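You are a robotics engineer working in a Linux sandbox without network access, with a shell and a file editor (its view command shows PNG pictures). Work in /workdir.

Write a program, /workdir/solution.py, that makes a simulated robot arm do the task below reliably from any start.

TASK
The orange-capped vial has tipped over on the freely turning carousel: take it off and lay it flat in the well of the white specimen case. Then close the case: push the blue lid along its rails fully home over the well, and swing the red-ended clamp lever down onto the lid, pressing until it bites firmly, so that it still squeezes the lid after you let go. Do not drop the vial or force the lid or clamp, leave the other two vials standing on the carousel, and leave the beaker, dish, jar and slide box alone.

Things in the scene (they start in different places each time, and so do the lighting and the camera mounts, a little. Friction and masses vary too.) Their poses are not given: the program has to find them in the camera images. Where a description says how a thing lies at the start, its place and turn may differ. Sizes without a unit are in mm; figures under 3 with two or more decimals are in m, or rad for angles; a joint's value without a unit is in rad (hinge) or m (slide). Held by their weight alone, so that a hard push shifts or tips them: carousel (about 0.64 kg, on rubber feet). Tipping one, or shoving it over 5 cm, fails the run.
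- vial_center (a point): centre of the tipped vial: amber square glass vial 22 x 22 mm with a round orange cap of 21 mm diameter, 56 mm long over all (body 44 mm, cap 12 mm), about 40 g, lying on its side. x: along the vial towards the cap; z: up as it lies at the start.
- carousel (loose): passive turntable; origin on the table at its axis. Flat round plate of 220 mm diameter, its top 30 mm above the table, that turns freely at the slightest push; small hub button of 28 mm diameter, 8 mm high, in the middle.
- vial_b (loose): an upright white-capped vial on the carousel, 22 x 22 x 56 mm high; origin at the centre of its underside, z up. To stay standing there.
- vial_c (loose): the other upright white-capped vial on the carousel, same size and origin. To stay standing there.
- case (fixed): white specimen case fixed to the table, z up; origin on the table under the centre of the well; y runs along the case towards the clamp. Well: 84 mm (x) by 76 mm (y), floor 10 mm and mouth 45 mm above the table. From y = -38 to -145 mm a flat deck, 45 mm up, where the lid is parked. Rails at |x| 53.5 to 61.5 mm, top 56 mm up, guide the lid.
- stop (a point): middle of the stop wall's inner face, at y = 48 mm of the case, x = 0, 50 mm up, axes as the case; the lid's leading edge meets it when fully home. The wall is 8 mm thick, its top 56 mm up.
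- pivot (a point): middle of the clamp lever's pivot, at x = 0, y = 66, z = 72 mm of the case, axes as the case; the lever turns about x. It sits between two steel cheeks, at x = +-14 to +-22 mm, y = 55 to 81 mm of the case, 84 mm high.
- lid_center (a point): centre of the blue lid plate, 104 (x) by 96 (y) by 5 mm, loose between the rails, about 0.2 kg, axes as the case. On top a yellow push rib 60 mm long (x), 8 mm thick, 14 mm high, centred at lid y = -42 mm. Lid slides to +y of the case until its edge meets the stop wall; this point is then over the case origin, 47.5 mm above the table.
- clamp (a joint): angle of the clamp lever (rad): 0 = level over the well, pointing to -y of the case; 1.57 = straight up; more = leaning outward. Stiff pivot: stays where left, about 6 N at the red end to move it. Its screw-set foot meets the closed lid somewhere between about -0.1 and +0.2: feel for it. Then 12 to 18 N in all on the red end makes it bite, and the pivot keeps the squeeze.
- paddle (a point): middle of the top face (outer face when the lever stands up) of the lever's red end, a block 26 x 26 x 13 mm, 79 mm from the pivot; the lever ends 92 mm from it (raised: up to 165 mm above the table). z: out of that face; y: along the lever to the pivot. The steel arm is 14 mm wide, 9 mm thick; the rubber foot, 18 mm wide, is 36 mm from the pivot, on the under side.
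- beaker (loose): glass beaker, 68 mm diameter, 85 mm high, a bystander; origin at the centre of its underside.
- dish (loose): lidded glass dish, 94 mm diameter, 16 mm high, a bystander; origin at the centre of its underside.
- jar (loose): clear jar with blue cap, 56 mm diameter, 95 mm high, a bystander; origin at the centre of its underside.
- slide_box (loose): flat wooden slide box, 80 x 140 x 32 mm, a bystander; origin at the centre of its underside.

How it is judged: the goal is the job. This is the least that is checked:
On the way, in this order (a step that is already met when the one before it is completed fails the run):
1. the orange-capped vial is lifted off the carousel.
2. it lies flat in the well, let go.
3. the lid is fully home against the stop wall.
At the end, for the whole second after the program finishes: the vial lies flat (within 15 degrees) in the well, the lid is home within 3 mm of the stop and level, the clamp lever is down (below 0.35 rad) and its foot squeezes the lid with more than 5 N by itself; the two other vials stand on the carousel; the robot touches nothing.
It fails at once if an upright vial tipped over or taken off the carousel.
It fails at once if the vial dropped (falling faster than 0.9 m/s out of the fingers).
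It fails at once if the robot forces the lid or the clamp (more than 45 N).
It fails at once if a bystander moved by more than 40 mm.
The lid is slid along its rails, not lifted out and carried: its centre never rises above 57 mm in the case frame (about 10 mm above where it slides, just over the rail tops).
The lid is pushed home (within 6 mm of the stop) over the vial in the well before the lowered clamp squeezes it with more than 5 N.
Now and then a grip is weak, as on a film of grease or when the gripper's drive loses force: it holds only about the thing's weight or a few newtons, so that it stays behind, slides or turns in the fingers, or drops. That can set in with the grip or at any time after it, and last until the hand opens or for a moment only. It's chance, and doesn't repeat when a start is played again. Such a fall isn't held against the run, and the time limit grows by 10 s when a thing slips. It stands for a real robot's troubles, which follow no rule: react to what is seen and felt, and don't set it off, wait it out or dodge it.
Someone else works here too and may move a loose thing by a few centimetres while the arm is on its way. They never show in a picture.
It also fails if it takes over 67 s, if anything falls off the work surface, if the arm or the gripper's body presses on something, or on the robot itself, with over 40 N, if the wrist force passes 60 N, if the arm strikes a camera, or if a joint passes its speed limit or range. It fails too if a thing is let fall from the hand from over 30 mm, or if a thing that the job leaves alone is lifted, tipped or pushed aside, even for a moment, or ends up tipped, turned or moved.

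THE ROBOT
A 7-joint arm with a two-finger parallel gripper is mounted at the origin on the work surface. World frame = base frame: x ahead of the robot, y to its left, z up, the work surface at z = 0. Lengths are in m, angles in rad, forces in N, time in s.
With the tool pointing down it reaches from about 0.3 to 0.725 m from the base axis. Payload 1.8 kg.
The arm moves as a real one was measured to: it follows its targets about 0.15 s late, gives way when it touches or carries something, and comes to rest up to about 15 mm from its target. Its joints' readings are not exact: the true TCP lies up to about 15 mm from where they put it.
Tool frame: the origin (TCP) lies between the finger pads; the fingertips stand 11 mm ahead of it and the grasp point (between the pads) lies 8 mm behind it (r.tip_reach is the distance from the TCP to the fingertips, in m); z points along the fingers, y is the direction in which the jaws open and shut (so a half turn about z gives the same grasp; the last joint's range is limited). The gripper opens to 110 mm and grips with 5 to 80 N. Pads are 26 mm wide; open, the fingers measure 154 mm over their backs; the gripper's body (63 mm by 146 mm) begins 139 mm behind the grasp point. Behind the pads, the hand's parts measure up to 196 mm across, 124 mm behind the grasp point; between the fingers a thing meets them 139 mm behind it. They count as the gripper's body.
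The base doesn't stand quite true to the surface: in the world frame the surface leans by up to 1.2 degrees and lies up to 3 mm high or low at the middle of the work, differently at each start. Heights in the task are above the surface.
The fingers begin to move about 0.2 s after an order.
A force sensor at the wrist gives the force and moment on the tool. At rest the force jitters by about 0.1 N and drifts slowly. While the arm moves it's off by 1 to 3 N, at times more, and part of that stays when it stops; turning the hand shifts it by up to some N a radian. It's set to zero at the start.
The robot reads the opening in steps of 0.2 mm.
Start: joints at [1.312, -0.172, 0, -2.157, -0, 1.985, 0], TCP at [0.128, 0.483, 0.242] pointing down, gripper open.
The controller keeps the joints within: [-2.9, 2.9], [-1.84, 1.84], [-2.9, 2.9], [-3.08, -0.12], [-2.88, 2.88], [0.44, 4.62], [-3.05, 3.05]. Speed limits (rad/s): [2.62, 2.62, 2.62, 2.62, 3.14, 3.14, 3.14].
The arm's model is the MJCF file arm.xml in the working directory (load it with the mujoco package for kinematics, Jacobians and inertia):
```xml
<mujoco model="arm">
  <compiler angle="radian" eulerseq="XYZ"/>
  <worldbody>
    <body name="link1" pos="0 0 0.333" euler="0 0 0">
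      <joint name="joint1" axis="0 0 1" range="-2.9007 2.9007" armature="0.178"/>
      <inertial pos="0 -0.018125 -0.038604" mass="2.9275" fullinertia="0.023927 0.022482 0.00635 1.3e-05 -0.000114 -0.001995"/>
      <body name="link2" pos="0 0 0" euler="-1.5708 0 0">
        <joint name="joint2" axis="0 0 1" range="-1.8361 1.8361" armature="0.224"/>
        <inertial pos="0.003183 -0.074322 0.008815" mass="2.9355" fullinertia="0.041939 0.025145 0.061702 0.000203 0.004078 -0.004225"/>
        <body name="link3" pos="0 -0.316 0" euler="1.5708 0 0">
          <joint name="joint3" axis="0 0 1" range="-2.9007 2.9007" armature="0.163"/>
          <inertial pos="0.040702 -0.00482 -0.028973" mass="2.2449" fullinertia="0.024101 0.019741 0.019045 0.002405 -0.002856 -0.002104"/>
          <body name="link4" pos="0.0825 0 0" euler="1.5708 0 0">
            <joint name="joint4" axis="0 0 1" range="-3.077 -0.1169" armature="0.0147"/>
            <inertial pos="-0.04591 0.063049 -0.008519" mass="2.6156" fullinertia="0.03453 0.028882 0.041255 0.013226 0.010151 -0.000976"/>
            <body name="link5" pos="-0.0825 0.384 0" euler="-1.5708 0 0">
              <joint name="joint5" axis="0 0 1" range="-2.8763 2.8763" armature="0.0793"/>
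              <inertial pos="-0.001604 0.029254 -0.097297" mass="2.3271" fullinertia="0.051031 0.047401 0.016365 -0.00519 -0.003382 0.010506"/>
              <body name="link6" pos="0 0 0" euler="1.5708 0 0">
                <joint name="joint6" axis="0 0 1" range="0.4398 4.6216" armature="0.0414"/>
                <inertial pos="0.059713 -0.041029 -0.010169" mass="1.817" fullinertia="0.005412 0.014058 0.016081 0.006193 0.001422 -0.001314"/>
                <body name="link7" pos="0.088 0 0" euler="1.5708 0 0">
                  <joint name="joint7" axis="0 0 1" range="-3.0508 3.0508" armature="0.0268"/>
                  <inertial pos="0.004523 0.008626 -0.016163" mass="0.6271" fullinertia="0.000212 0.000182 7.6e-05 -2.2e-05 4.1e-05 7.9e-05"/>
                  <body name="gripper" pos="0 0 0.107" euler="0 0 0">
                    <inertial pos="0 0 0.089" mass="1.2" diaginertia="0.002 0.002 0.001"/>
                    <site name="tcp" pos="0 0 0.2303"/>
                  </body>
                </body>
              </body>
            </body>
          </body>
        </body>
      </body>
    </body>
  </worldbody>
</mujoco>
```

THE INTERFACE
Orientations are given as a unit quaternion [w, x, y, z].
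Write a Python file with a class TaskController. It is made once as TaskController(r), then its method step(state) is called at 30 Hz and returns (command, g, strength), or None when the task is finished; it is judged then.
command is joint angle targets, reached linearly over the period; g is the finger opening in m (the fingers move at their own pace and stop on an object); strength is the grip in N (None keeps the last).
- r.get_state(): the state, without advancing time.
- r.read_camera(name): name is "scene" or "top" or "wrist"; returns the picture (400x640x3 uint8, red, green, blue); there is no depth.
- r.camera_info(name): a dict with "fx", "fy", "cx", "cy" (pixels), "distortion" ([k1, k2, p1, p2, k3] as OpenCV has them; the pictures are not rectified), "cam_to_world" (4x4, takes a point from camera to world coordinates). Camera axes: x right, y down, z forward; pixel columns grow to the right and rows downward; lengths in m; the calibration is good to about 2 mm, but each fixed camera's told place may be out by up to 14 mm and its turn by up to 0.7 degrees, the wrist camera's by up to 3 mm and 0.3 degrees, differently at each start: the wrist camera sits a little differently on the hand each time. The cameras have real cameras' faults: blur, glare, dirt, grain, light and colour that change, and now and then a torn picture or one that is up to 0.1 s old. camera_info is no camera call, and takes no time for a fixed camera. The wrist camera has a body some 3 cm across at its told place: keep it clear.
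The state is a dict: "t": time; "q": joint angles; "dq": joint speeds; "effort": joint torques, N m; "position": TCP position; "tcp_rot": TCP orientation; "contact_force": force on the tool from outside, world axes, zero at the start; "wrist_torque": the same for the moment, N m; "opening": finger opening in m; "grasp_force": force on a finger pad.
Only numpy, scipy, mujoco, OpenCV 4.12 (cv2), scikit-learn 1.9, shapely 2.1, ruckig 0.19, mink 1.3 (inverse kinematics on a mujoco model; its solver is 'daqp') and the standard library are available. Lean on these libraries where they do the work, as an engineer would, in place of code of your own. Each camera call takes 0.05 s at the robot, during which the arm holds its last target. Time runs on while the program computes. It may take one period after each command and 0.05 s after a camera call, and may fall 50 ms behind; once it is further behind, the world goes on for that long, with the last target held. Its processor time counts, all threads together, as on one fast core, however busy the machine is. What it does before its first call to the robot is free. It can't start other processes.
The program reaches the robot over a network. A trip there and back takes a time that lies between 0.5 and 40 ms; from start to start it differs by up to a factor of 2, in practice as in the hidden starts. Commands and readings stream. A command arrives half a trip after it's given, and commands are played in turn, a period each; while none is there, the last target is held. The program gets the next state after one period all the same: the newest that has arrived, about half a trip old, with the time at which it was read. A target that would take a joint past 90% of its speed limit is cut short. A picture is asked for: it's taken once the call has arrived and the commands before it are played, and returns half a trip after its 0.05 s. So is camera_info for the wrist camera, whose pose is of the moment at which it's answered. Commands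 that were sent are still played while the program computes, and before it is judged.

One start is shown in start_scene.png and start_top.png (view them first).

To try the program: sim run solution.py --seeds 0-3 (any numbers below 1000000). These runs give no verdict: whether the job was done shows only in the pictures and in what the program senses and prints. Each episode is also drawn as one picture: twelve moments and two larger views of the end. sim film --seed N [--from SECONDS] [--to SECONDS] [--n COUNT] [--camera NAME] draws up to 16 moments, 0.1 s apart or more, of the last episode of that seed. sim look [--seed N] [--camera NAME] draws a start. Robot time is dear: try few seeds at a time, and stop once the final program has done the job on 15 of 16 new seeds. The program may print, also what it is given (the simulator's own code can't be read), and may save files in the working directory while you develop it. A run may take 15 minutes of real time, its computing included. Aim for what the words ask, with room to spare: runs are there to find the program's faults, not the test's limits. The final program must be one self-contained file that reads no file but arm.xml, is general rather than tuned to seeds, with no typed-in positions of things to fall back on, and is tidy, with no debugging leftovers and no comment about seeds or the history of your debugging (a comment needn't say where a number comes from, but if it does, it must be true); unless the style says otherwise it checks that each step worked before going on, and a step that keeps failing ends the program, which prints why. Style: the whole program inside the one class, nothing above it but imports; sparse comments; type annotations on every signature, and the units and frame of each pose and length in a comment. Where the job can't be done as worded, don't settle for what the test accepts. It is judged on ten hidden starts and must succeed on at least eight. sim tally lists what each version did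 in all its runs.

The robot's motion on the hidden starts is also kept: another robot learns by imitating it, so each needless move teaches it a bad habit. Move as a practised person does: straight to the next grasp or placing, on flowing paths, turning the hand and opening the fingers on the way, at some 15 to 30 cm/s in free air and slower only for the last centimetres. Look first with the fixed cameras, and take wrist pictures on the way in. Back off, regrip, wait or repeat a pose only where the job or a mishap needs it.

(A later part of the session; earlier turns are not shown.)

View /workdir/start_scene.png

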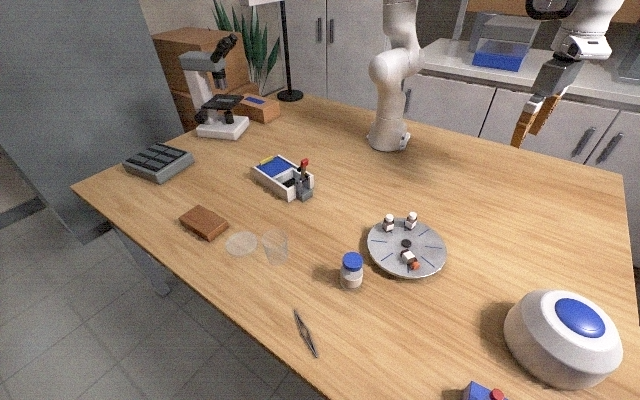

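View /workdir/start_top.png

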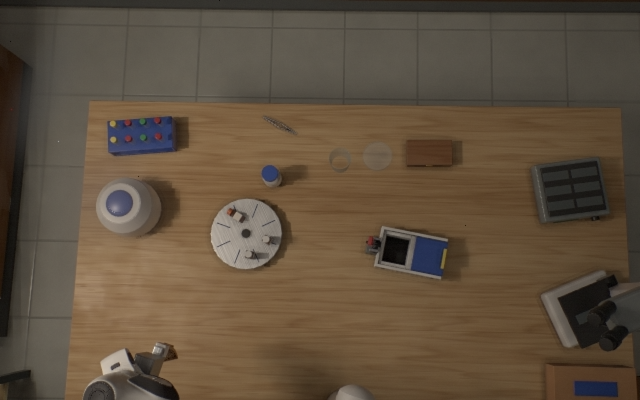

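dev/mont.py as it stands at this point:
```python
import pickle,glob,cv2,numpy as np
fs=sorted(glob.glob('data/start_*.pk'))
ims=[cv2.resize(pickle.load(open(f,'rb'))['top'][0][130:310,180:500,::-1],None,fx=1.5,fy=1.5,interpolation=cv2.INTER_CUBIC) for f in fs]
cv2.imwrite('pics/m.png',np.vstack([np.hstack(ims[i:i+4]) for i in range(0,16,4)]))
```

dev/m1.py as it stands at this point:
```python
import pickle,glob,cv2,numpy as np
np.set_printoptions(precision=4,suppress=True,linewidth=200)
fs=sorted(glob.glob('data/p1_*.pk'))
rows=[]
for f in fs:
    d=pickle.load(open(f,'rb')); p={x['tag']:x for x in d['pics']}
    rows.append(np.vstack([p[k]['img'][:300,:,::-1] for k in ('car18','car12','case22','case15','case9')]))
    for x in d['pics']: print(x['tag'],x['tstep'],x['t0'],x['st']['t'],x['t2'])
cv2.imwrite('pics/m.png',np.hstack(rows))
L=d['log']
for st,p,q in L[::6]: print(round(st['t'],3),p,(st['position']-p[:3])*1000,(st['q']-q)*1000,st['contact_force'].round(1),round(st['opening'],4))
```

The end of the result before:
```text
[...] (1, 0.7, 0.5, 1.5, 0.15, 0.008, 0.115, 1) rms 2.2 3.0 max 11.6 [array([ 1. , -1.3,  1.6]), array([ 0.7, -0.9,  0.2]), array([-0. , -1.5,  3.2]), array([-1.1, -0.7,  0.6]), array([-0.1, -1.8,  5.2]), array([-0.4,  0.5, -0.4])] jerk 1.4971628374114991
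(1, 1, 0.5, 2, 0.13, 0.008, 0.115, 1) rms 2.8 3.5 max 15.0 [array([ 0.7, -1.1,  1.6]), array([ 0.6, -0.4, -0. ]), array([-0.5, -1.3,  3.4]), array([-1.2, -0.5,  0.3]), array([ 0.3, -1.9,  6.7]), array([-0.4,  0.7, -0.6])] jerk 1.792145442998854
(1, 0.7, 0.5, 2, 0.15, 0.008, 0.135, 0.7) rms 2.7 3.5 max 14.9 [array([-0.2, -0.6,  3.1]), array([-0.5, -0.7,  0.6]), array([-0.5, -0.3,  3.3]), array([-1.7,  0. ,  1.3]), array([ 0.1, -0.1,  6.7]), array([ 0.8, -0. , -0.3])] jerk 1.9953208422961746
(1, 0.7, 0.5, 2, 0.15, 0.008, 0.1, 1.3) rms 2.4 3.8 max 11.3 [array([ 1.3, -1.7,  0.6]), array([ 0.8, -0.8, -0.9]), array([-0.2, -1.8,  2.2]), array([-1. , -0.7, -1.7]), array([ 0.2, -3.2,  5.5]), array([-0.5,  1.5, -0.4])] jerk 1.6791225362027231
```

```bash
cd /workdir; cat > solution.py <<'E'
from collections import deque
from typing import Any, Callable, Generator, Iterator, Optional, Sequence

import cv2
import mujoco
import numpy as np
from scipy.interpolate import BPoly, CubicSpline
from scipy.optimize import least_squares
from scipy.spatial.transform import Rotation


class TaskController:
    """Moves the tipped vial into the case, slides the lid home and clamps it.

    Units are m, rad, s and N. A hand pose is [x, y, z, yaw] of the TCP in the world frame,
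    tool pointing down, yaw the heading of the tool's x axis (the camera's side). A frame is a
    4x4 matrix taking a thing's own coordinates to the world as the arm's joints measure it.
    """

    DT = 1 / 30
    LAG = 0.2  # s from a reference pose to the arm being there
    FLAT, UP = (0, 1, 3), (2,)  # the hand pose's axes, timed as two groups
    GRIP = 30.0

    # Joint friction (N m) and servo stiffness (N m/rad per joint; N/m, N m/rad at the flange).
    FRICTION = np.array([1.2, 1.65, 0.37, 0.83, 0.8, 0.83, 0.5])
    JOINT_STIFFNESS = np.diag([40.0, 30, 50, 25, 35, 25, 10])
    FLANGE_STIFFNESS = np.diag([750.0, 750, 750, 15, 15, 15])

    PAD = 0.013  # m, half a pad's width along the tool's x
    VIAL = 0.022  # m, the vial's width
    TIP_CLEARANCE = 0.0045  # m, fingertips above what the vial lies on
    PLATE_RADIUS, PLATE_TOP = 0.11, 0.03  # m, carousel frame
    FLOOR, MOUTH, LID_TOP, RIB_TOP = 0.01, 0.045, 0.05, 0.064  # m, z in the case frame
    PIVOT = np.array([0.0, 0.066, 0.072])  # m, case frame
    LEVER_TOP = 0.165  # m, z in the case frame
    PRESS = 16.0  # N on the red end

    # Looks from above: boxes (x0, x1, y0, y1 in m of the thing's frame) with their two features.
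    VIAL_LOOK = (  # redness, lightness
        (-0.028, 0.016, -0.011, 0.011, (0.7, -0.9)),
        (-0.0235, 0.0025, -0.011, 0.011, (-0.15, 0.5)),
        (0.016, 0.028, -0.0105, 0.0105, (1.2, -0.15)),
    )
    CASE_LOOK = (  # blueness, lightness
        (-0.0615, 0.0615, -0.146, 0.056, (0.5, 0.5)),
        (-0.0535, 0.0535, -0.146, 0.048, (0.5, 0.0)),
        (-0.052, 0.052, -0.137, -0.049, (1.6, -0.3)),
        (-0.039, 0.039, -0.036, 0.036, (0.5, -1.4)),
    )

    def __init__(self, r: Any) -> None:
        cv2.setNumThreads(1)
        self.r = r
        self.model = mujoco.MjModel.from_xml_path("arm.xml")
        self.data = mujoco.MjData(self.model)
        self.script = self._run()
        self.states: deque = deque(maxlen=12)
        self.sent: deque = deque(maxlen=20)  # rows of time, reference hand pose
        self.clock = 0.0
        self.jaw = 0.11  # m, ordered opening
        self.trim = np.zeros(4)  # hand pose offsets that cancel the arm's sag
        self.correction = np.zeros(4)
        self.servo = np.ones(4, bool)  # axes under position feedback; the others yield
        self.tare = np.zeros(3)

    def step(self, state: dict) -> Optional[tuple[np.ndarray, float, float]]:
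        self.states.append(state)
        self.clock = max(self.clock + self.DT, state["t"])
        try:
            next(self.script)
        except StopIteration:
            return None
        except RuntimeError as reason:
            print(f"Stopped at {state['t']:.1f} s: {reason}")
            return None
        return self._command(), self.jaw, self.GRIP

    # ---- The job ----

    def _run(self) -> Iterator[None]:
        self._start()
        self._survey()
        for _ in range(5):
            if (yield from self._pick()) and (yield from self._place()):
                if (yield from self._go_behind_lid()):
                    break
            if not (yield from self._recover()):
                raise RuntimeError("the vial is not to be seen lying anywhere")
        else:
            raise RuntimeError("the vial would not go into the well")
        for _ in range(3):
            if (yield from self._push_lid()):
                break
            yield from self._go_behind_lid(check_vial=False)
        else:
            raise RuntimeError("the lid would not go home")
        for _ in range(3):
            if (yield from self._clamp()):
                print("Done: vial in the well, lid home, clamp pressed.")
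                return
        raise RuntimeError("the clamp would not bite")

    def _start(self) -> None:
        state = self.states[-1]
        self.q = np.array(state["q"])
        self._set(self._hand())
        self.sent.append(np.r_[state["t"], self._hand()])
        camera = self.r.camera_info("wrist")
        self.mount = np.linalg.inv(self._tool(state["t"])) @ camera["cam_to_world"]
        self.cameras = {"wrist": camera, "top": self.r.camera_info("top")}

    def _survey(self) -> None:
        middle, reach = np.array([0.5, 0.0]), (0.3, 0.5)  # m, world: the arm's working area
        for _ in range(4):
            shot = self._shoot("top")
            plate_score, self.plate = self._match_plate(shot, middle, reach, self.PLATE_TOP)
            score, self.case = self._match_case(shot, middle, reach, 0.0, np.arange(0, 6.28, 0.14), 0.007)
            self.plate_heights: list[float] = []
            if plate_score > 0.8 and score > 0.5 and self._find_vial(shot, self.plate[:2, 3], 0.1):
                return
        raise RuntimeError("the carousel, the vial and the case are not all in view")

    def _pick(self) -> Generator[None, None, bool]:
        self.jaw = 0.044
        goal = self._grasp_pose(None)
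        hover = max(goal[2] + 0.08, 0.125)  # m, world z: over the standing vials and the case
        travel = self._aim(self.FLAT, goal)
        self._aim(self.UP, np.full(4, hover), travel + 0.3)
        yield from self._wait(travel - 0.65)
        descending, misses = False, 0
        for _ in range(25):
            shot = yield from self._glance()
            seen = self._track_vial(shot)
            misses = 0 if seen else misses + 1
            if misses > 4:
                return False
            if seen:
                goal = self._grasp_pose(goal[3])
                self._retarget(self.FLAT, goal)
            off = goal - self._reference()
            aligned = seen and np.hypot(*off[:2]) < (0.012 if descending else 0.02) and abs(off[3]) < 0.25
            if aligned and descending:
                self._retarget(self.UP, goal)
            elif aligned:
                self._aim(self.UP, goal, 0.75 + 4.5 * -off[2])
            elif descending:
                self._aim(self.UP, np.full(4, hover))
            descending = aligned
            if descending and self._left(self.UP) < 0.75:
                break
            yield from self._wait(0.2)
        else:
            return False

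        self._zero_force()
        touched = yield from self._wait(self._left(self.FLAT + self.UP) + 0.05, lambda: self._force()[2] > 6)
        if touched:
            if self._hand()[2] > goal[2] + 0.008:
                return False
            goal[2] = self._hand()[2] + 0.003
            self._aim(self.UP, goal)
        self.jaw = 0.0
        yield from self._wait(1.2, lambda: self.states[-1]["grasp_force"] > 0.5 * self.GRIP)
        # Along-axis offset (m) of the vial's centre from the TCP, on the tool's x.
        heading = self._hand()[3]
        self.overhang = (self.vial[:2, 3] - self._hand()[:2]) @ [np.cos(heading), np.sin(heading)]
        return self._holding()

    def _grasp_pose(self, near_yaw: Optional[float]) -> np.ndarray:
        """Hand pose astride the vial, its yaw the half turn nearest near_yaw."""
        if near_yaw is None:
            near_yaw = (self._reference()[3] + self._at_case(0, 0, 0)[3]) / 2
        yaw = near_yaw + (self._yaw(self.vial) - near_yaw + np.pi / 2) % np.pi - np.pi / 2
        x, y, z = self._apply(self.vial, [-0.002, 0, -self.VIAL / 2])
        return np.array([x, y, z + self.TIP_CLEARANCE + self.r.tip_reach, yaw])

    def _place(self) -> Generator[None, None, bool]:
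        def dropped() -> bool:
            return not self._holding()

        def rest_pose() -> np.ndarray:
            return self._at_case(0, -self.overhang - 0.001, self.FLOOR + self.TIP_CLEARANCE)

        high = self._at_case(0, 0, self.LEVER_TOP + 0.025)
        self._aim(self.UP, high, 1.15)
        clear = self.vial[2, 3] + 0.045
        if (yield from self._wait(1.0, lambda: dropped() or self._reference()[2] > clear)) and dropped():
            return False
        travel = self._aim(self.FLAT, rest_pose(), 1.5)
        if (yield from self._wait(travel - 0.3, dropped)):
            return False

        descending = False
        for _ in range(10):
            shot = yield from self._glance()
            if self._track_case(shot, search=not descending):
                goal = rest_pose()
                self._retarget(self.FLAT, goal)
                if not descending and np.hypot(*(goal - self._reference())[:2]) < 0.012:
                    descending = True
                    self._descend(goal[2] + 0.008, 1.15, 0.035)
            if descending and self._left(self.UP) < 0.6:
                break
            if (yield from self._wait(0.2, dropped)):
                return False
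        else:
            raise RuntimeError("the case is not where the top camera showed it")

        self._zero_force()
        yield from self._wait(self._left(self.UP), lambda: dropped() or self._force()[2] > 6)
        self.servo[2] = False
        while self._force()[2] < 3.5 and self._hand()[2] > goal[2] - 0.008 and not dropped():
            if self._reference()[2] < goal[2] - 0.03:
                break
            self._creep(2, -0.035)
            yield
        self._set(np.r_[self._reference()[:2], self._hand()[2], self._reference()[3]], self.UP)
        self.servo[2] = True
        self.jaw = 0.036
        yield from self._wait(0.8, lambda: self.states[-1]["opening"] > 0.029)
        return True

    def _go_behind_lid(self, check_vial: bool = True) -> Generator[None, None, bool]:
        """Arcs over the lid to behind its rib; False if the well shows no vial on the way."""
        def behind() -> np.ndarray:
            return self._at_case(0, self.lid - 0.046 - self.PAD - 0.01, self.LID_TOP + 0.004)

        if check_vial:
            self.lid = -0.097  # m, case y of the lid's centre when parked at the deck's end
        over = self._at_case(0, 0, self.RIB_TOP + 0.016)
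        self._aim(self.UP, over, 0.7)
        yield from self._wait(0.7, lambda: self._reference()[2] > over[2] - 0.022)
        travel = self._aim(self.FLAT, behind())
        yield from self._wait(travel - 0.25)
        for _ in range(4):
            shot = yield from self._glance()
            if self._track_case(shot) and (not check_vial or self._vial_in_well(shot)):
                break
            yield from self._wait(0.1)
        else:
            return not check_vial
        self._measure_lid(shot)
        self._retarget(self.FLAT, behind())
        yield from self._wait(0.5, lambda: self._left(self.FLAT) < 0.15)
        travel = self._aim(self.UP, behind(), 0.5)
        yield from self._wait(travel - 0.1)
        shot = yield from self._glance()
        self._track_case(shot)
        self._measure_lever(shot, 1.2, 2.4)
        return True

    def _push_lid(self) -> Generator[None, None, bool]:
        def along() -> float:
            return float(-self._force() @ self.case[:3, 1])

        home = -0.046 - self.PAD  # m, case y of the TCP with the lid at the stop
        speed = 0.03
        self._zero_force()
        goal = self._at_case(0, home - 0.008, self.LID_TOP + 0.004)
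        travel = self._duration(np.hypot(*(goal - self._reference())[:2]), 0.0) + 0.15
        self._aim(self.FLAT, goal, travel, np.r_[speed * self.case[:3, 1], 0])
        self._aim(self.UP, goal, travel)
        yield from self._wait(travel - self.DT, lambda: along() > 15)
        self._zero_force(keep=self.case[:3, 1])
        for _ in range(45):
            limit = 8 if self._in_case(self._hand())[1] > home - 0.006 else 18
            if along() > limit:
                break
            self._creep(0, speed * self.case[0, 1])
            self._creep(1, speed * self.case[1, 1])
            yield

        # Easing off the rib is the start of the way up to the lever.
        y = self._in_case(self._hand())[1]
        self._aim(self.FLAT, self._at_case(0, y - 0.004, 0), 0.3)
        yield from self._wait(0.12)
        self._aim(self.UP, self._at_case(0, y, self.LEVER_TOP + 0.018), 0.95)
        yield from self._wait(0.2)
        for _ in range(2):
            shot = yield from self._glance()
            if self._measure_lid(shot) and self.lid > -0.003:
                return True
        return False

    def _lever_pose(self, angle: float) -> np.ndarray:
        """Hand pose with the fingertips' leading edge on the red end of a lever at this angle."""
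        radius, face = 0.08, 0.007  # m along the lever from the pivot, and out to the red face
        y = self.PIVOT[1] - radius * np.cos(angle) + face * np.sin(angle)
        z = self.PIVOT[2] + radius * np.sin(angle) + face * np.cos(angle)
        return self._at_case(0, y + self.PAD, z)

    def _clamp(self) -> Generator[None, None, bool]:
        self.jaw = 0.006
        first = self.lever + 0.22
        start = self._lever_pose(first)
        top = self._at_case(0, 0, max(self.PIVOT[2] + 0.093 * np.sin(min(self.lever, 1.57)), 0.1) + 0.018)
        self._retarget(self.UP, top)
        yield from self._wait(1.0, lambda: self._reference()[2] > top[2] - 0.06)
        travel = self._aim(self.FLAT, start, 1.0)
        yield from self._wait(travel - 0.25)
        travel = self._aim(self.UP, start, 0.55)
        yield from self._wait(travel - 0.1)
        self._zero_force()

        last = min(0.3, first - 0.1)
        angles = np.linspace(first, last, 12)[1:]
        ramp = np.linspace(0, 1, 100)
        pace = np.cumsum(0.15 + np.sin(np.pi * 0.88 * ramp))
        swing = 0.5 + 0.7 * (first - last)
        times = swing * np.interp((first - angles) / (first - last), pace / pace[-1], ramp)
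        self._follow(times, np.array([self._lever_pose(a) for a in angles]))
        yield from self._wait(swing - self.DT, lambda: np.linalg.norm(self._force()) > 13)

        self.servo[2] = False
        self._aim(self.FLAT, self._lever_pose(0.08), 0.5)
        lowest = self._lever_pose(-0.25)[2]
        held = 0
        for _ in range(120):
            force = self._force()[2]
            held = held + 1 if force > self.PRESS - 1 else 0
            if held > 3 or self._hand()[2] < lowest:
                break
            self._creep(2, np.clip(0.005 * (force - self.PRESS - 1), -0.05, 0.02))
            yield

        away = self._reference()
        away[2] = self._hand()[2] + 0.05
        away[:2] -= 0.03 * self.case[:2, 1]
        travel = self._aim(self.UP, away, 0.8)
        yield from self._wait(0.35)
        self.servo[2] = True
        self._aim(self.FLAT, away, travel - 0.25)
        yield from self._wait(travel - 0.1)
        for _ in range(3):
            if self._measure_lever((yield from self._glance()), -0.4, 2.4):
                return held > 3 and self.lever < 0.3
        return held > 3

    def _recover(self) -> Generator[None, None, bool]:
        """Lets go, rises and finds the vial again."""
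        self.servo[:] = True
        self.jaw = 0.044
        stop = self._reference() + 0.15 * self._reference(1)
        self._aim(self.FLAT, stop, 0.4)
        self._aim(self.UP, stop, 0.3)
        yield from self._wait(0.35)
        stop[2] = max(stop[2], 0.15)
        travel = self._aim(self.UP, stop)
        yield from self._wait(travel + self.LAG)
        for _ in range(3):
            if self._find_vial((yield from self._glance()), stop[:2], 0.25):
                return True
        return False

    # ---- Touch ----

    def _holding(self) -> bool:
        return abs(self.states[-1]["opening"] - self.VIAL) < 0.005

    def _zero_force(self, keep: Optional[np.ndarray] = None) -> None:
        if keep is None:
            self.tare = np.mean([s["contact_force"] for s in list(self.states)[-5:]], 0)

    def _force(self) -> np.ndarray:
        """Force on the tool (N, world axes) since the last zeroing."""
        return (self.states[-1]["contact_force"] + self.states[-2]["contact_force"]) / 2 - self.tare

    # ---- Motion ----

    def _reference(self, order: int = 0) -> np.ndarray:
        """The hand pose now called for, or its time derivative."""
        return np.array([
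            0.0 if order and self.clock > curve.x[-1] else float(curve(min(self.clock, curve.x[-1]), order))
            for curve in self.path
        ])

    def _left(self, axes: Sequence[int]) -> float:
        return max(0.0, *(self.path[i].x[-1] - self.clock for i in axes))

    def _duration(self, distance: float, turn: float) -> float:
        return max(0.3, distance / 0.2, 2.6 * np.sqrt(distance), turn / 0.9, 0.9 * np.sqrt(turn))

    def _set(self, pose: np.ndarray, axes: Sequence[int] = (0, 1, 2, 3)) -> None:
        if len(axes) == 4:
            self.path: list = [None] * 4
        for i in axes:
            self.path[i] = BPoly([[pose[i]]], [self.clock - 1, self.clock - 1e-6])

    def _creep(self, axis: int, speed: float) -> None:
        self._set(self._reference() + speed * self.DT, (axis,))

    def _aim(self, axes: Sequence[int], goal: np.ndarray, least: float = 0.0,
             end_speed: Sequence[float] = (0, 0, 0, 0), origin: Optional[np.ndarray] = None) -> float:
        """Bends the given axes from their present motion to a hand pose; returns the time (s)."""
        now = [self._reference(order) for order in range(3)]
        gap = np.zeros(4)
        gap[list(axes)] = (goal - (now[0] if origin is None else origin))[list(axes)]
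        span = max(least, self._duration(np.linalg.norm(gap[:3]), abs(gap[3])))
        for i in axes:
            ends = [[value[i] for value in now], [goal[i], end_speed[i], 0.0]]
            self.path[i] = BPoly.from_derivatives([self.clock, self.clock + span], ends)
        return span

    def _retarget(self, axes: Sequence[int], goal: np.ndarray) -> None:
        """Shifts the end of the move under way, keeping its arrival time where the shift allows."""
        old = np.array([float(curve(curve.x[-1])) for curve in self.path])
        self._aim(axes, goal, self._left(axes), origin=old)

    def _descend(self, z: float, span: float, speed: float) -> None:
        self._aim(self.UP, np.full(4, z), span, (0, 0, -speed, 0))

    def _follow(self, times: np.ndarray, poses: np.ndarray) -> None:
        """Runs on through hand poses at these times (s from now)."""
        knots = np.vstack([self._reference(), poses])
        speed = self._reference(1)
        self.path = [
            CubicSpline(self.clock + np.r_[0, times], knots[:, i], bc_type=((1, speed[i]), "natural"))
            for i in range(4)
        ]

    def _wait(self, span: float, until: Callable[[], bool] = bool) -> Generator[None, None, bool]:
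        """Lets the motion run for span s; True if the condition cut it short."""
        end = self.clock + span
        while self.clock < end:
            if until():
                return True
            yield
        return False

    def _command(self) -> np.ndarray:
        now, reference = self.states[-1]["t"], self._reference()
        past = np.array(self.sent)
        velocity = (reference - past[-1, 1:]) / max(now - past[-1, 0], self.DT)
        self.sent.append(np.r_[now, reference])
        error = np.array([np.interp(now - self.LAG, past[:, 0], past[:, i + 1]) for i in range(4)]) - self._hand()
        error[3] = (error[3] + np.pi) % (2 * np.pi) - np.pi
        bound = np.array([0.025, 0.025, 0.025, 0.1])
        self.trim = np.clip(self.trim + 2.5 * self.DT * error * self.servo, -bound, bound)
        self.correction = np.where(self.servo, self.trim + 0.4 * np.clip(error, -bound, bound), self.correction)
        target = reference + self.correction

        turn = Rotation.from_euler("xz", [np.pi, target[3]])
        jacobian = np.zeros((6, 7))
        free = [0, 1, 3, 4, 5, 6]  # the third joint stays put, which keeps the elbow up
        for _ in range(3):
            self.data.qpos[:] = self.q
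            mujoco.mj_kinematics(self.model, self.data)
            mujoco.mj_comPos(self.model, self.data)
            mujoco.mj_jacSite(self.model, self.data, jacobian[:3], jacobian[3:], 0)
            twist = turn * Rotation.from_matrix(self.data.site_xmat[0].reshape(3, 3)).inv()
            miss = np.r_[target[:3] - self.data.site_xpos[0], twist.as_rotvec()]
            self.q[free] += np.clip(np.linalg.solve(jacobian[:, free], miss), -0.1, 0.1)
            self.q = np.clip(self.q, self.model.jnt_range[:, 0] + 0.06, self.model.jnt_range[:, 1] - 0.06)

        rates = np.zeros(7)
        rates[free] = np.linalg.solve(jacobian[:, free], np.r_[velocity[:3], 0, 0, velocity[3]])
        mujoco.mj_jacBody(self.model, self.data, jacobian[:3], jacobian[3:], self.model.body("gripper").id)
        stiffness = jacobian.T @ self.FLANGE_STIFFNESS @ jacobian + self.JOINT_STIFFNESS
        return self.q + np.linalg.solve(stiffness, self.FRICTION * np.tanh(rates / 0.02))

    # ---- Frames ----

    def _frame(self, position: Sequence[float], yaw: float) -> np.ndarray:
        frame = np.eye(4)
        frame[:3, :3], frame[:3, 3] = Rotation.from_euler("z", yaw).as_matrix(), position
        return frame

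    def _apply(self, frame: np.ndarray, points: Any) -> np.ndarray:
        return np.asarray(points) @ frame[:3, :3].T + frame[:3, 3]

    def _yaw(self, frame: np.ndarray) -> float:
        return float(np.arctan2(frame[1, 0], frame[0, 0]))

    def _tool(self, t: float) -> np.ndarray:
        """The tool's frame at a recent time."""
        times, q = [s["t"] for s in self.states], np.array([s["q"] for s in self.states])
        self.data.qpos[:] = [np.interp(t, times, joint) for joint in q.T]
        mujoco.mj_kinematics(self.model, self.data)
        frame = np.eye(4)
        frame[:3, :3], frame[:3, 3] = self.data.site_xmat[0].reshape(3, 3), self.data.site_xpos[0]
        return frame

    def _hand(self) -> np.ndarray:
        """The hand pose as last read."""
        tool = self._tool(self.states[-1]["t"])
        return np.r_[tool[:3, 3], self._yaw(tool)]

    def _at_case(self, x: float, y: float, z: float) -> np.ndarray:
        """Hand pose with the fingertips at a point of the case frame, camera to the clamp's side."""
        tips = self._apply(self.case, [x, y, z])
        return np.r_[tips + [0, 0, self.r.tip_reach], np.arctan2(self.case[1, 1], self.case[0, 1])]

    def _in_case(self, point: np.ndarray) -> np.ndarray:
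        return self._apply(np.linalg.inv(self.case), point[:3])

    # ---- Vision ----

    def _glance(self) -> Generator[None, None, dict]:
        """A wrist picture on the move; the target is sent ahead to bridge the camera's pause."""
        self.clock += 0.025
        yield
        return self._shoot("wrist")

    def _shoot(self, name: str) -> dict:
        image = self.r.read_camera(name)
        state = self.r.get_state()
        self.states.append(state)
        self.clock = max(self.clock, state["t"])
        shot = dict(self.cameras[name], image=image.astype(np.float32), free=np.ones(image.shape[:2], np.uint8))
        if name == "wrist":
            tool = self._tool(state["t"] - 0.05)
            shot["cam_to_world"] = tool @ self.mount
            gap = state["opening"] / 2
            finger = np.array([  # m, tool frame: a finger's outline, with a margin
                (x, gap + y, z) for x in (-0.017, 0.017)
                for y, z in ((-0.003, 0.013), (0.005, 0.013), (-0.003, -0.13), (0.06, -0.13))
            ])
            for side in (1, -1):
                outline = self._project(shot, self._apply(tool, finger * [1, side, 1]))
                cv2.fillConvexPoly(shot["free"], cv2.convexHull(outline.astype(np.int32)), 0)
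            shot["free"][278:] = 0  # rows hidden by the gripper's body
        return shot

    def _project(self, shot: dict, points: np.ndarray) -> np.ndarray:
        """World points to pixels."""
        local = (points - shot["cam_to_world"][:3, 3]) @ shot["cam_to_world"][:3, :3]
        flat = local[..., :2] / np.maximum(local[..., 2:], 1e-3)
        r2 = (flat**2).sum(-1, keepdims=True)
        k1, k2 = shot["distortion"][:2]
        return flat * (1 + r2 * (k1 + r2 * k2)) * [shot["fx"], shot["fy"]] + [shot["cx"], shot["cy"]]

    def _sample(self, shot: dict, pixels: np.ndarray) -> tuple[np.ndarray, np.ndarray]:
        """Colours at a 2D array of pixels, and which of them the hand does not hide."""
        pixels = pixels.astype(np.float32)
        return (cv2.remap(shot["image"], pixels, None, cv2.INTER_LINEAR, borderMode=cv2.BORDER_REPLICATE),
                cv2.remap(shot["free"], pixels, None, cv2.INTER_NEAREST) > 0)

    def _tint(self, colours: np.ndarray, more: int, less: int) -> np.ndarray:
        """How much one colour channel outweighs another, -1 to 1."""
        return (colours[..., more] - colours[..., less]) / (colours[..., more] + colours[..., less] + 20)

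    def _plan_view(self, shot: dict, centre: np.ndarray, half: Sequence[float], z: float, cell: float,
                   tint: tuple[int, int, float]) -> np.ndarray:
        """Tint and lightness, against their medians, on a level grid about a world xy."""
        x, y = np.meshgrid(*(cell * np.arange(-round(h / cell), round(h / cell) + 1) for h in half))
        colours, free = self._sample(shot, self._project(shot, np.dstack([x + centre[0], y + centre[1], x * 0 + z])))
        view = np.dstack([tint[2] * self._tint(colours, *tint[:2]), np.log(colours.sum(2) + 30)])
        if not free.any():
            return view * 0
        return (view - np.median(view[free], 0)) * free[..., None]

    def _match(self, shot: dict, look: Sequence[tuple], tint: tuple[int, int, float], centre: np.ndarray,
               reach: Sequence[float], z: float, yaws: np.ndarray, cell: float) -> tuple[float, np.ndarray]:
        """Best correlation of a look with the level plane z (m, world), and the frame there."""
        boxes = np.array([box[:4] for box in look])
        middle = np.array([boxes[:, 0].min() + boxes[:, 1].max(), boxes[:, 2].min() + boxes[:, 3].max()]) / 2
        size = int(np.hypot(boxes[:, 1].max() - middle[0], boxes[:, 3].max() - middle[1]) / cell) + 2
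        view = self._plan_view(shot, centre, np.add(reach, size * cell), z, cell, tint)
        u, v = np.meshgrid(*[cell * np.arange(-size, size + 1, dtype=np.float32)] * 2)
        found = []
        for yaw in yaws:
            c, s = float(np.cos(yaw)), float(np.sin(yaw))
            x, y = c * u + s * v + middle[0], c * v - s * u + middle[1]
            template = np.zeros(u.shape + (2,), np.float32)
            for x0, x1, y0, y1, value in look:
                inset = np.minimum(np.minimum(x - x0, x1 - x), np.minimum(y - y0, y1 - y))
                template += np.clip(inset / cell + 0.5, 0, 1)[..., None] * (value - template)
            scores = cv2.matchTemplate(view, template, cv2.TM_CCOEFF_NORMED)
            _, score, _, spot = cv2.minMaxLoc(scores)
            offset = cell * (spot - (np.array(scores.shape[::-1]) - 1) / 2) - np.array([[c, -s], [s, c]]) @ middle
            found.append((score, *(centre + offset), yaw))
        found = np.array(found)
        best = int(found[:, 0].argmax())
        score, x, y, yaw = found[best]
        if 0 < best < len(found) - 1:
            before, _, after = found[best - 1:best + 2, 0]
            yaw += (yaws[1] - yaws[0]) * (after - before) / (2 * (2 * score - before - after) + 1e-9)
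        return score, self._frame([x, y, z], yaw)

    def _match_case(self, shot: dict, centre: np.ndarray, reach: Sequence[float], table: float,
                    yaws: np.ndarray, cell: float) -> tuple[float, np.ndarray]:
        score, frame = self._match(shot, self.CASE_LOOK, (2, 0, 2.0), centre, reach, table + self.LID_TOP, yaws, cell)
        frame[2, 3] = table
        return score, frame

    def _match_plate(self, shot: dict, centre: np.ndarray, reach: Sequence[float],
                     z: float) -> tuple[float, np.ndarray]:
        """The grey plate with its dark hub; the frame is at the middle of its top."""
        cell, size, hub = 0.004, 32, 7
        view = self._plan_view(shot, centre, np.add(reach, size * cell), z, cell, (2, 0, 1.0))
        radius = cell * np.hypot(*np.mgrid[-size:size + 1, -size:size + 1])
        inner = slice(size - hub, hub - size)
        scores = cv2.matchTemplate(view[..., 0], np.float32(radius < self.PLATE_RADIUS), cv2.TM_CCOEFF_NORMED)
        scores += 0.5 * cv2.matchTemplate(
            view[inner, inner, 1], np.float32(radius[inner, inner] > 0.014), cv2.TM_CCOEFF_NORMED)
        _, score, _, spot = cv2.minMaxLoc(scores)
        return score, self._frame([*(centre + cell * (spot - (np.array(scores.shape[::-1]) - 1) / 2)), z], 0.0)

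    def _fit_edges(self, shot: dict, frame: np.ndarray, points: np.ndarray, normals: np.ndarray,
                   feature: Callable[[np.ndarray], np.ndarray], spread: Sequence[float],
                   reaches: Sequence[float]) -> tuple[int, np.ndarray]:
        """Moves a frame until its edge points lie where the feature rises along their normals.

        Points are in m of the frame, spread is its prior error (3 in m, 3 in rad) and reaches
        are the search lengths in pixels. Returns the count of points that agree, and the frame.
        """
        def moved(change: np.ndarray) -> np.ndarray:
            shift = np.eye(4)
            shift[:3, :3], shift[:3, 3] = Rotation.from_rotvec(change[3:]).as_matrix(), change[:3]
            return frame @ shift

        def pixels(units: np.ndarray, where: np.ndarray) -> np.ndarray:
            return self._project(shot, self._apply(moved(units * spread), where))

        units = np.zeros(6)
        for reach in reaches:
            at = pixels(units, points)
            across = pixels(units, points + 1e-3 * normals) - at
            across /= np.linalg.norm(across, axis=1, keepdims=True)
            steps = np.arange(-reach - 1, reach + 1.01, 0.25)
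            colours, free = self._sample(shot, at[:, None] + steps[None, :, None] * across[:, None])
            profile = cv2.GaussianBlur(feature(colours), (7, 3), 0)
            rise = profile[:, 8:] - profile[:, :-8]
            peak = rise.argmax(1)
            good = free.all(1) & (peak > 0) & (peak < rise.shape[1] - 1) & (rise.max(1) > 0.03)
            if good.sum() < 15:
                return 0, frame
            edge = (at + steps[4:-4][peak, None] * across)[good]

            def misfit(units: np.ndarray) -> np.ndarray:
                return np.r_[((pixels(units, points[good]) - edge) * across[good]).sum(1) / 0.6, units]

            fit = least_squares(misfit, units, loss="cauchy" if reach < 4 else "soft_l1", max_nfev=6, xtol=1e-2)
            units = fit.x
        return int((abs(fit.fun[:-6]) < 1.3).sum()), moved(units * spread)

    def _track_plate(self, shot: dict) -> bool:
        score, frame = self._match_plate(shot, self.plate[:2, 3], (0.07, 0.07), self.plate[2, 3])
        angles = np.linspace(0, 2 * np.pi, 90, endpoint=False)
        outward = np.c_[np.cos(angles), np.sin(angles), 0 * angles]
        count, frame = self._fit_edges(shot, frame, self.PLATE_RADIUS * outward, -outward,
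                                       lambda colours: self._tint(colours, 2, 0),
                                       (0.01, 0.01, 0.02, 1e-4, 1e-4, 1e-4), (6, 2.5))
        if score < 0.5 or count < 35:
            return False
        self.plate = frame
        self.plate_heights.append(frame[2, 3])
        return True

    def _track_case(self, shot: dict, search: bool = False) -> bool:
        frame = self.case
        if search:
            yaws = self._yaw(frame) + np.arange(-3, 4) * 0.05
            centre = self._apply(frame, [0, -0.045, 0])[:2]
            _, frame = self._match_case(shot, centre, (0.05, 0.05), frame[2, 3], yaws, 0.003)
        eye = self._apply(np.linalg.inv(frame), shot["cam_to_world"][:3, 3])
        lines = []  # ends (x, y), height and the way to the lighter side, in m of the case frame
        for s in (1, -1):
            lines += [
                ((s * 0.0615, -0.14), (s * 0.0615, 0.052), 0.056, (-s, 0)),
                ((s * 0.0535, -0.14), (s * 0.0535, 0.044), 0.056, (s, 0)),
                ((s * 0.027, 0.056), (s * 0.058, 0.056), 0.056, (0, -1)),
                ((s * 0.027, 0.048), (s * 0.05, 0.048), 0.056, (0, 1)),
                ((s * 0.042, -0.03), (s * 0.042, 0.03), self.FLOOR if s * eye[0] < 0.042 else self.MOUTH, (s, 0)),
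            ]
            lines += [((side * 0.016, s * 0.038), (side * 0.036, s * 0.038),
                       self.FLOOR if s * eye[1] < 0.038 else self.MOUTH, (0, s)) for side in (1, -1)]
        points, normals = [], []
        for start, end, z, normal in lines:
            for xy in np.linspace(start, end, int(np.linalg.norm(np.subtract(end, start)) / 0.004) + 1):
                points.append((*xy, z))
                normals.append((*normal, 0))
        count, frame = self._fit_edges(shot, frame, np.array(points), np.array(normals),
                                       lambda colours: colours[..., 2] / np.percentile(colours[..., 2], 90),
                                       (0.005, 0.005, 0.01, 0.01, 0.005, 0.04), (4, 2.5, 2))
        if count < 50:
            return False
        self.case = frame
        return True

    def _support(self, xy: np.ndarray) -> float:
        """World z (m) of what a vial at this world xy lies on."""
        if np.linalg.norm(xy - self.plate[:2, 3]) < self.PLATE_RADIUS:
            return float(np.median(self.plate_heights[-3:] or [self.plate[2, 3]]))
        x, y, _ = self._in_case(np.r_[xy, self.MOUTH])
        if abs(x) < 0.0615 and -0.145 < y < 0.056:
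            z = self.FLOOR if abs(x) < 0.042 and abs(y) < 0.038 else self.LID_TOP
            return self._apply(self.case, [x, y, z])[2]
        return self.plate[2, 3] - self.PLATE_TOP

    def _find_vial(self, shot: dict, centre: np.ndarray, reach: float) -> bool:
        seen = 0.017  # m above its support, between the label's top and the cap's widest
        tint = (0, 1, 4.0)
        _, rough = self._match(shot, self.VIAL_LOOK, tint, centre, (reach, reach), self._support(centre) + seen,
                               np.arange(0, 6.28, 0.26), 0.003)
        eye, z = shot["cam_to_world"][:3, 3], self._support(rough[:2, 3]) + seen
        centre = (eye + (rough[:3, 3] - eye) * (z - eye[2]) / (rough[2, 3] - eye[2]))[:2]
        score, frame = self._match(shot, self.VIAL_LOOK, tint, centre, (0.006, 0.006), z,
                                   self._yaw(rough) + 0.07 * np.arange(-4, 5), 0.001)
        if score < 0.5:
            return False
        frame[2, 3] += self.VIAL / 2 - seen
        self.vial = frame
        return True

    def _track_vial(self, shot: dict) -> bool:
        if np.linalg.norm(self.vial[:2, 3] - self.plate[:2, 3]) < self.PLATE_RADIUS:
            return self._track_plate(shot) and self._find_vial(shot, self.plate[:2, 3], 0.1)
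        return self._find_vial(shot, self.vial[:2, 3], 0.06)

    def _vial_in_well(self, shot: dict) -> bool:
        if not self._find_vial(shot, self.case[:2, 3], 0.03):
            return False
        return bool((abs(self._in_case(self.vial[:3, 3])[:2]) < 0.032).all())

    def _measure_lid(self, shot: dict) -> bool:
        """Sets lid, the case y (m) of the lid's centre, from its leading edge."""
        x, y = np.meshgrid(np.r_[-0.046:-0.025:0.002, 0.026:0.047:0.002], np.arange(-0.07, 0.06, 0.0005))
        colours, free = self._sample(shot, self._project(shot, self._apply(self.case, np.dstack([x, y, 0 * x + self.LID_TOP]))))
        blue = np.median(colours[..., 2] - colours[..., 0], 1) / np.median(colours.sum(2))
        fall = np.where(free[:-12].all(1), blue[:-12] - blue[12:], 0)
        if fall.max() < 0.08:
            return False
        self.lid = float(y[6:-6, 0][fall.argmax()]) - 0.048
        return True

    def _measure_lever(self, shot: dict, lowest: float, highest: float) -> bool:
        """Sets lever, the clamp's angle, from where its red end shows between two angles."""
        angles = np.arange(lowest, highest, 0.02)[:, None]
        x, along = (grid.ravel() for grid in np.mgrid[-0.01:0.011:0.004, 0.068:0.091:0.004])
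        block = self.PIVOT + np.dstack([x + 0 * angles, -along * np.cos(angles), along * np.sin(angles)])
        colours, free = self._sample(shot, self._project(shot, self._apply(self.case, block)))
        red = (self._tint(colours, 0, 1) * free).mean(1)
        if red.max() < 0.25:
            return False
        self.lever = float(np.mean(angles[red > 0.8 * red.max()]))
        return True
E
cat > dev/rec.py <<'E'

import pickle as _pk, time as _tm
_Base = TaskController
class TaskController(_Base):
    def __init__(s, r):
        super().__init__(r); s.LOG=[]; s.SHOTS=[]; s.phase=''; s.EV=[]
        for n in ('_pick','_place','_go_behind_lid','_push_lid','_clamp','_recover'):
            def w(*a,_n=n,_f=getattr(s,n),**k):
                s.phase=_n; t=s.clock; v=yield from _f(*a,**k); print(f'{_n} {t:.1f}-{s.clock:.1f} {v}'); return v
            setattr(s,n,w)
        for n in ('_match','_match_plate','_fit_edges','_measure_lid','_measure_lever'):
            def w(*a,_n=n,_f=getattr(s,n),**k):
                v=_f(*a,**k); s.SHOTS[-1]['ev'].append((_n,v,getattr(s,'lid',None),getattr(s,'lever',None))); return v
            setattr(s,n,w)
    def _shoot(s,name):
        sh=super()._shoot(name)
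        s.SHOTS.append(dict(sh,image=sh['image'].astype(np.uint8),name=name,phase=s.phase,t=s.states[-1]['t'],states=list(s.states),ev=[],mount=s.mount,**{k:np.copy(getattr(s,k)) for k in ('case','plate','vial') if hasattr(s,k)}))
        return sh
    def step(s,st):
        try: o=super().step(st)
        except Exception:
            import traceback; traceback.print_exc(); print(traceback.format_exc()); o=None
        if o is not None: s.LOG.append((st,s._reference(),s.phase,s._force() if len(s.states)>1 else np.zeros(3),s.jaw,s.correction.copy()))
        if o is None or len(s.LOG)%150==0:
            _pk.dump(dict(log=s.LOG,shots=s.SHOTS,**{k:getattr(s,k,None) for k in ('case','plate','vial')}),open(f'/workdir/data/r_{s.__dict__.setdefault("ID",_tm.time_ns())}.pk','wb')) if o is None else None
            if o is None: print('file',s.ID)
        return o
E
cat > dev/go.sh <<'E'
#!/bin/bash
cd /workdir; cat solution.py dev/rec.py > dev/recorded.py; sim run dev/recorded.py --seeds $1 | tee dev/last.txt
python - <<'P'
import re,os
s=None
for l in open('dev/last.txt'):
    m=re.match(r'seed (\d+):',l)
    if m: s=m[1]
    m=re.search(r'file (\d+)',l)
    if m: os.rename(f'data/r_{m[1]}.pk',f'data/s{s}.pk')
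P
E
chmod +x dev/go.sh
cat > dev/off1.py <<'E'
import sys; sys.path.insert(0,'.')
import pickle,glob,time,numpy as np,cv2
from solution import TaskController
np.set_printoptions(precision=4,suppress=True,linewidth=200)
class R:
    tip_reach=.011
    def read_camera(s,n): return s.img
    def get_state(s): return s.st
    def camera_info(s,n): return s.ci[n]
def mk():
    r=R(); c=TaskController(r)
    for n in ('_match','_match_plate','_fit_edges'):
        def w(*a,_n=n,_f=getattr(c,n),**k):
            t=time.time();v=_f(*a,**k); print('  ',_n,round(v[0],2),v[1][:3,3],round(np.degrees(c._yaw(v[1])),1),np.degrees(v[1][:2,2]).round(1),f'{(time.time()-t)*1000:.0f}ms',end=';' if Q else '\n'); return v
        setattr(c,n,w)
    return r,c
if __name__=='__main__':
  Q=1
  for f in sorted(glob.glob('data/start_*.pk')):
    d=pickle.load(open(f,'rb')); r,c=mk(); r.ci={n:d[n+'_i'] for n in('top','wrist')}; r.st=d['st']; r.img=d['top'][0]; c.states.append(r.st); c._start(); c._survey(); print()
  Q=0
  for f in sorted(glob.glob('data/p1_*.pk')):
    d=pickle.load(open(f,'rb')); P={x['tag']:x for x in d['pics']}; r,c=mk(); r.ci={'top':P['top']['cam'],'wrist':P['w0']['cam']}; r.st=P['top']['st']; r.img=P['top']['img']; c.states.append(r.st); c._start(); c._survey()
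    for k in ('car18','car12','case22','case15','case9'):
        r.st=P[k]['st']; r.img=P[k]['img']; c.states.clear(); sh=c._shoot('wrist'); print(k)
        print(c._track_vial(sh) if 'car' in k else (c._track_case(sh,k=='case22'),c._measure_lever(sh,1.2,2.4),getattr(c,'lever',0)))
E
python dev/off1.py
```

```text
   _match_plate 1.4 [0.544 0.316 0.03 ] 0.0 [0. 0.] 15ms;   _match 0.86 [ 0.5786 -0.1318  0.05  ] 15.3 [0. 0.] 90ms;   _match 0.75 [0.55  0.376 0.047] 70.9 [0. 0.] 27ms;   _match 0.75 [0.551 0.376 0.047] 69.9 [0. 0.] 9ms;
   _match_plate 1.35 [0.616 0.192 0.03 ] 0.0 [0. 0.] 11ms;   _match 0.89 [ 0.4557 -0.1665  0.05  ] -15.7 [0. 0.] 91ms;   _match 0.73 [0.562 0.159 0.047] 61.8 [0. 0.] 27ms;   _match 0.77 [0.561 0.161 0.047] 61.5 [0. 0.] 10ms;
   _match_plate 1.4 [0.48  0.204 0.03 ] 0.0 [0. 0.] 11ms;   _match 0.91 [ 0.4347 -0.1245  0.05  ] -13.7 [0. 0.] 88ms;   _match 0.76 [0.408 0.207 0.047] 70.0 [0. 0.] 26ms;   _match 0.81 [0.407 0.206 0.047] 67.9 [0. 0.] 10ms;
   _match_plate 1.39 [0.596 0.156 0.03 ] 0.0 [0. 0.] 13ms;   _match 0.89 [ 0.5187 -0.1665  0.05  ] -14.2 [0. 0.] 88ms;   _match 0.78 [0.641 0.123 0.047] -141.7 [0. 0.] 26ms;   _match 0.79 [0.641 0.122 0.047] -143.8 [ 0. -0.] 9ms;
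   _match_plate 1.37 [0.548 0.268 0.03 ] 0.0 [0. 0.] 13ms;   _match 0.86 [0.5195 0.0027 0.05  ] -7.1 [0. 0.] 88ms;   _match 0.75 [0.563 0.208 0.047] 179.4 [0. 0.] 26ms;   _match 0.74 [0.563 0.209 0.047] 179.8 [0. 0.] 10ms;
   _match_plate 1.37 [0.448 0.26  0.03 ] 0.0 [0. 0.] 11ms;   _match 0.85 [ 0.5637 -0.2284  0.05  ] 4.0 [0. 0.] 87ms;   _match 0.67 [0.517 0.296 0.047] 125.4 [0. 0.] 28ms;   _match 0.71 [0.518 0.296 0.047] 126.6 [0. 0.] 10ms;
   _match_plate 1.37 [0.44 0.16 0.03] 0.0 [0. 0.] 11ms;   _match 0.89 [ 0.423 -0.214  0.05 ] 0.0 [0. 0.] 92ms;   _match 0.61 [0.401 0.175 0.047] -23.3 [0. 0.] 27ms;   _match 0.67 [0.401 0.176 0.047] -25.9 [ 0. -0.] 10ms;
   _match_plate 1.4 [0.464 0.252 0.03 ] 0.0 [0. 0.] 11ms;   _match 0.87 [ 0.5497 -0.1514  0.05  ] 10.3 [0. 0.] 92ms;   _match 0.72 [0.488 0.195 0.047] 145.7 [0. 0.] 27ms;   _match 0.74 [0.487 0.195 0.047] 144.7 [0. 0.] 10ms;
   _match_plate 1.42 [0.568 0.148 0.03 ] 0.0 [0. 0.] 11ms;   _match 0.92 [ 0.4915 -0.1723  0.05  ] -7.1 [0. 0.] 91ms;   _match 0.62 [0.535 0.082 0.047] -12.5 [0. 0.] 27ms;   _match 0.72 [0.534 0.081 0.047] -10.0 [ 0. -0.] 10ms;
   _match_plate 1.26 [0.4   0.324 0.03 ] 0.0 [0. 0.] 11ms;   _match 0.87 [ 0.4657 -0.2634  0.05  ] 9.4 [0. 0.] 91ms;   _match 0.62 [0.379 0.291 0.047] 59.2 [0. 0.] 27ms;   _match 0.64 [0.378 0.291 0.047] 59.1 [0. 0.] 10ms;
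   _match_plate 1.38 [0.44  0.368 0.03 ] 0.0 [0. 0.] 15ms;   _match 0.84 [ 0.6377 -0.0825  0.05  ] -11.3 [0. 0.] 92ms;   _match 0.76 [0.479 0.32  0.047] -116.8 [0. 0.] 26ms;   _match 0.77 [0.478 0.32  0.047] -116.3 [ 0. -0.] 10ms;
   _match_plate 1.36 [0.504 0.236 0.03 ] 0.0 [0. 0.] 15ms;   _match 0.82 [ 0.5965 -0.0813  0.05  ] -7.1 [0. 0.] 90ms;   _match 0.68 [0.543 0.251 0.047] -154.5 [0. 0.] 27ms;   _match 0.75 [0.543 0.25  0.047] -152.9 [ 0. -0.] 10ms;
   _match_plate 1.33 [0.516 0.316 0.03 ] 0.0 [0. 0.] 16ms;   _match 0.9 [ 0.4915 -0.0673  0.05  ] -7.1 [0. 0.] 91ms;   _match 0.53 [0.492 0.355 0.047] -66.3 [0. 0.] 27ms;   _match 0.58 [0.493 0.355 0.047] -66.6 [ 0. -0.] 10ms;
   _match_plate 1.27 [0.58 0.16 0.03] 0.0 [0. 0.] 16ms;   _match 0.9 [ 0.5467 -0.1105  0.05  ] -14.9 [0. 0.] 92ms;   _match 0.81 [0.634 0.169 0.047] -120.3 [0. 0.] 28ms;   _match 0.81 [0.633 0.17  0.047] -118.7 [ 0. -0.] 11ms;
   _match_plate 1.38 [0.484 0.168 0.03 ] 0.0 [0. 0.] 16ms;   _match 0.86 [ 0.4456 -0.0688  0.05  ] 13.5 [0. 0.] 95ms;   _match 0.8 [0.454 0.12  0.047] -96.9 [0. 0.] 29ms;   _match 0.82 [0.455 0.12  0.047] -98.1 [ 0. -0.] 11ms;
   _match_plate 1.39 [0.516 0.268 0.03 ] 0.0 [0. 0.] 9ms;   _match 0.84 [ 0.5117 -0.0055  0.05  ] -14.7 [0. 0.] 93ms;   _match 0.65 [0.483 0.295 0.047] -123.7 [0. 0.] 28ms;   _match 0.7 [0.484 0.294 0.047] -125.8 [ 0. -0.] 10ms;
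   _match_plate 1.4 [0.48  0.204 0.03 ] 0.0 [0. 0.] 11ms
   _match 0.91 [ 0.4347 -0.1245  0.05  ] -13.7 [0. 0.] 91ms
   _match 0.76 [0.408 0.207 0.047] 70.0 [0. 0.] 28ms
   _match 0.81 [0.407 0.206 0.047] 67.9 [0. 0.] 10ms
car18
   _match_plate 1.31 [0.476 0.188 0.03 ] 0.0 [0. 0.] 2ms
   _fit_edges 69 [0.4772 0.1901 0.0329] 0.0 [-0.  0.] 7ms
   _match 0.69 [0.4052 0.1901 0.0499] 71.6 [0. 0.] 27ms
   _match 0.75 [0.4072 0.1881 0.0499] 73.7 [0. 0.] 9ms
True
car12
   _match_plate 1.09 [0.4732 0.1901 0.0329] 0.0 [0. 0.] 2ms
   _fit_edges 56 [0.4756 0.1926 0.032 ] 0.0 [0. 0.] 5ms
   _match 0.54 [0.4246 0.2256 0.0495] -146.7 [0. 0.] 27ms
   _match 0.56 [0.4236 0.2266 0.0495] -147.4 [ 0. -0.] 10ms
True
case22
   _match 0.47 [ 0.4257 -0.1395  0.05  ] -14.1 [ 0. -0.] 12ms
   _fit_edges 85 [ 0.4257 -0.1461  0.0015] -13.0 [-0.8  1.9] 12ms
(True, True, 1.6000000000000003)
case15
   _fit_edges 90 [ 0.4216 -0.1455  0.0017] -13.0 [2.6 1.4] 10ms
(True, True, 1.6400000000000001)
case9
   _fit_edges 84 [ 0.4211 -0.1426  0.0025] -13.0 [3.7 1.1] 11ms
(True, False, 1.6400000000000001)
   _match_plate 1.35 [0.616 0.192 0.03 ] 0.0 [0. 0.] 11ms
   _match 0.89 [ 0.4557 -0.1665  0.05  ] -15.7 [0. 0.] 90ms
   _match 0.73 [0.562 0.159 0.047] 61.8 [0. 0.] 27ms
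   _match 0.77 [0.561 0.161 0.047] 61.5 [0. 0.] 10ms
car18
   _match_plate 1.31 [0.616 0.176 0.03 ] 0.0 [0. 0.] 2ms
   _fit_edges 64 [0.6151 0.1783 0.0394] 0.0 [-0.  0.] 6ms
   _match 0.71 [0.5641 0.1453 0.0564] 63.3 [0. 0.] 28ms
   _match 0.77 [0.5631 0.1463 0.0564] 63.5 [0. 0.] 10ms
True
car12
   _match_plate 1.16 [0.6151 0.1783 0.0394] 0.0 [0. 0.] 2ms
   _fit_edges 56 [0.6141 0.1806 0.0386] 0.0 [-0.  0.] 6ms
   _match 0.48 [0.6621 0.2106 0.056 ] -96.8 [0. 0.] 28ms
   _match 0.5 [0.6621 0.2106 0.056 ] -94.2 [ 0. -0.] 10ms
True
case22
   _match 0.48 [ 0.4581 -0.1742  0.05  ] -7.1 [ 0. -0.] 13ms
   _fit_edges 77 [ 0.4581 -0.1772  0.0085] -13.8 [-2.6 -0.2] 12ms
(True, True, 1.7400000000000004)
case15
   _fit_edges 87 [ 0.455  -0.1862  0.0063] -14.6 [-2.6  2.8] 11ms
(True, True, 1.8000000000000003)
case9
   _fit_edges 87 [ 0.4516 -0.1827  0.0066] -15.1 [2.5 1.6] 12ms
(True, True, 1.8200000000000007)
   _match_plate 1.4 [0.544 0.316 0.03 ] 0.0 [0. 0.] 11ms
   _match 0.86 [ 0.5786 -0.1318  0.05  ] 15.3 [0. 0.] 91ms
   _match 0.75 [0.55  0.376 0.047] 70.9 [0. 0.] 27ms
   _match 0.75 [0.551 0.376 0.047] 69.9 [0. 0.] 10ms
car18
   _match_plate 1.28 [0.568 0.284 0.03 ] 0.0 [0. 0.] 2ms
   _fit_edges 65 [0.5696 0.2856 0.0359] 0.0 [-0. -0.] 6ms
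   _match 0.74 [0.5726 0.3456 0.0529] 71.7 [0. 0.] 28ms
   _match 0.75 [0.5706 0.3456 0.0529] 71.6 [0. 0.] 10ms
True
car12
   _match_plate 0.97 [0.5616 0.2896 0.0359] 0.0 [0. 0.] 2ms
   _fit_edges 56 [0.5683 0.2875 0.0351] 0.0 [-0. -0.] 6ms
   _match 0.73 [0.5683 0.3475 0.0525] 72.2 [0. 0.] 28ms
   _match 0.75 [0.5693 0.3465 0.0525] 72.3 [0. 0.] 10ms
True
case22
   _match 0.33 [ 0.5996 -0.1708  0.05  ] 16.0 [0. 0.] 14ms
   _fit_edges 63 [ 0.5981 -0.1728  0.0052] 16.6 [-0.1  0.3] 12ms
(True, True, 2.020000000000001)
case15
   _fit_edges 67 [ 0.5997 -0.1767  0.0098] 16.9 [-2.2  7.3] 10ms
(True, True, 1.8700000000000006)
case9
   _fit_edges 54 [ 0.5999 -0.1741  0.0097] 17.2 [-2.2  7.2] 9ms
(True, True, 1.8700000000000006)
```

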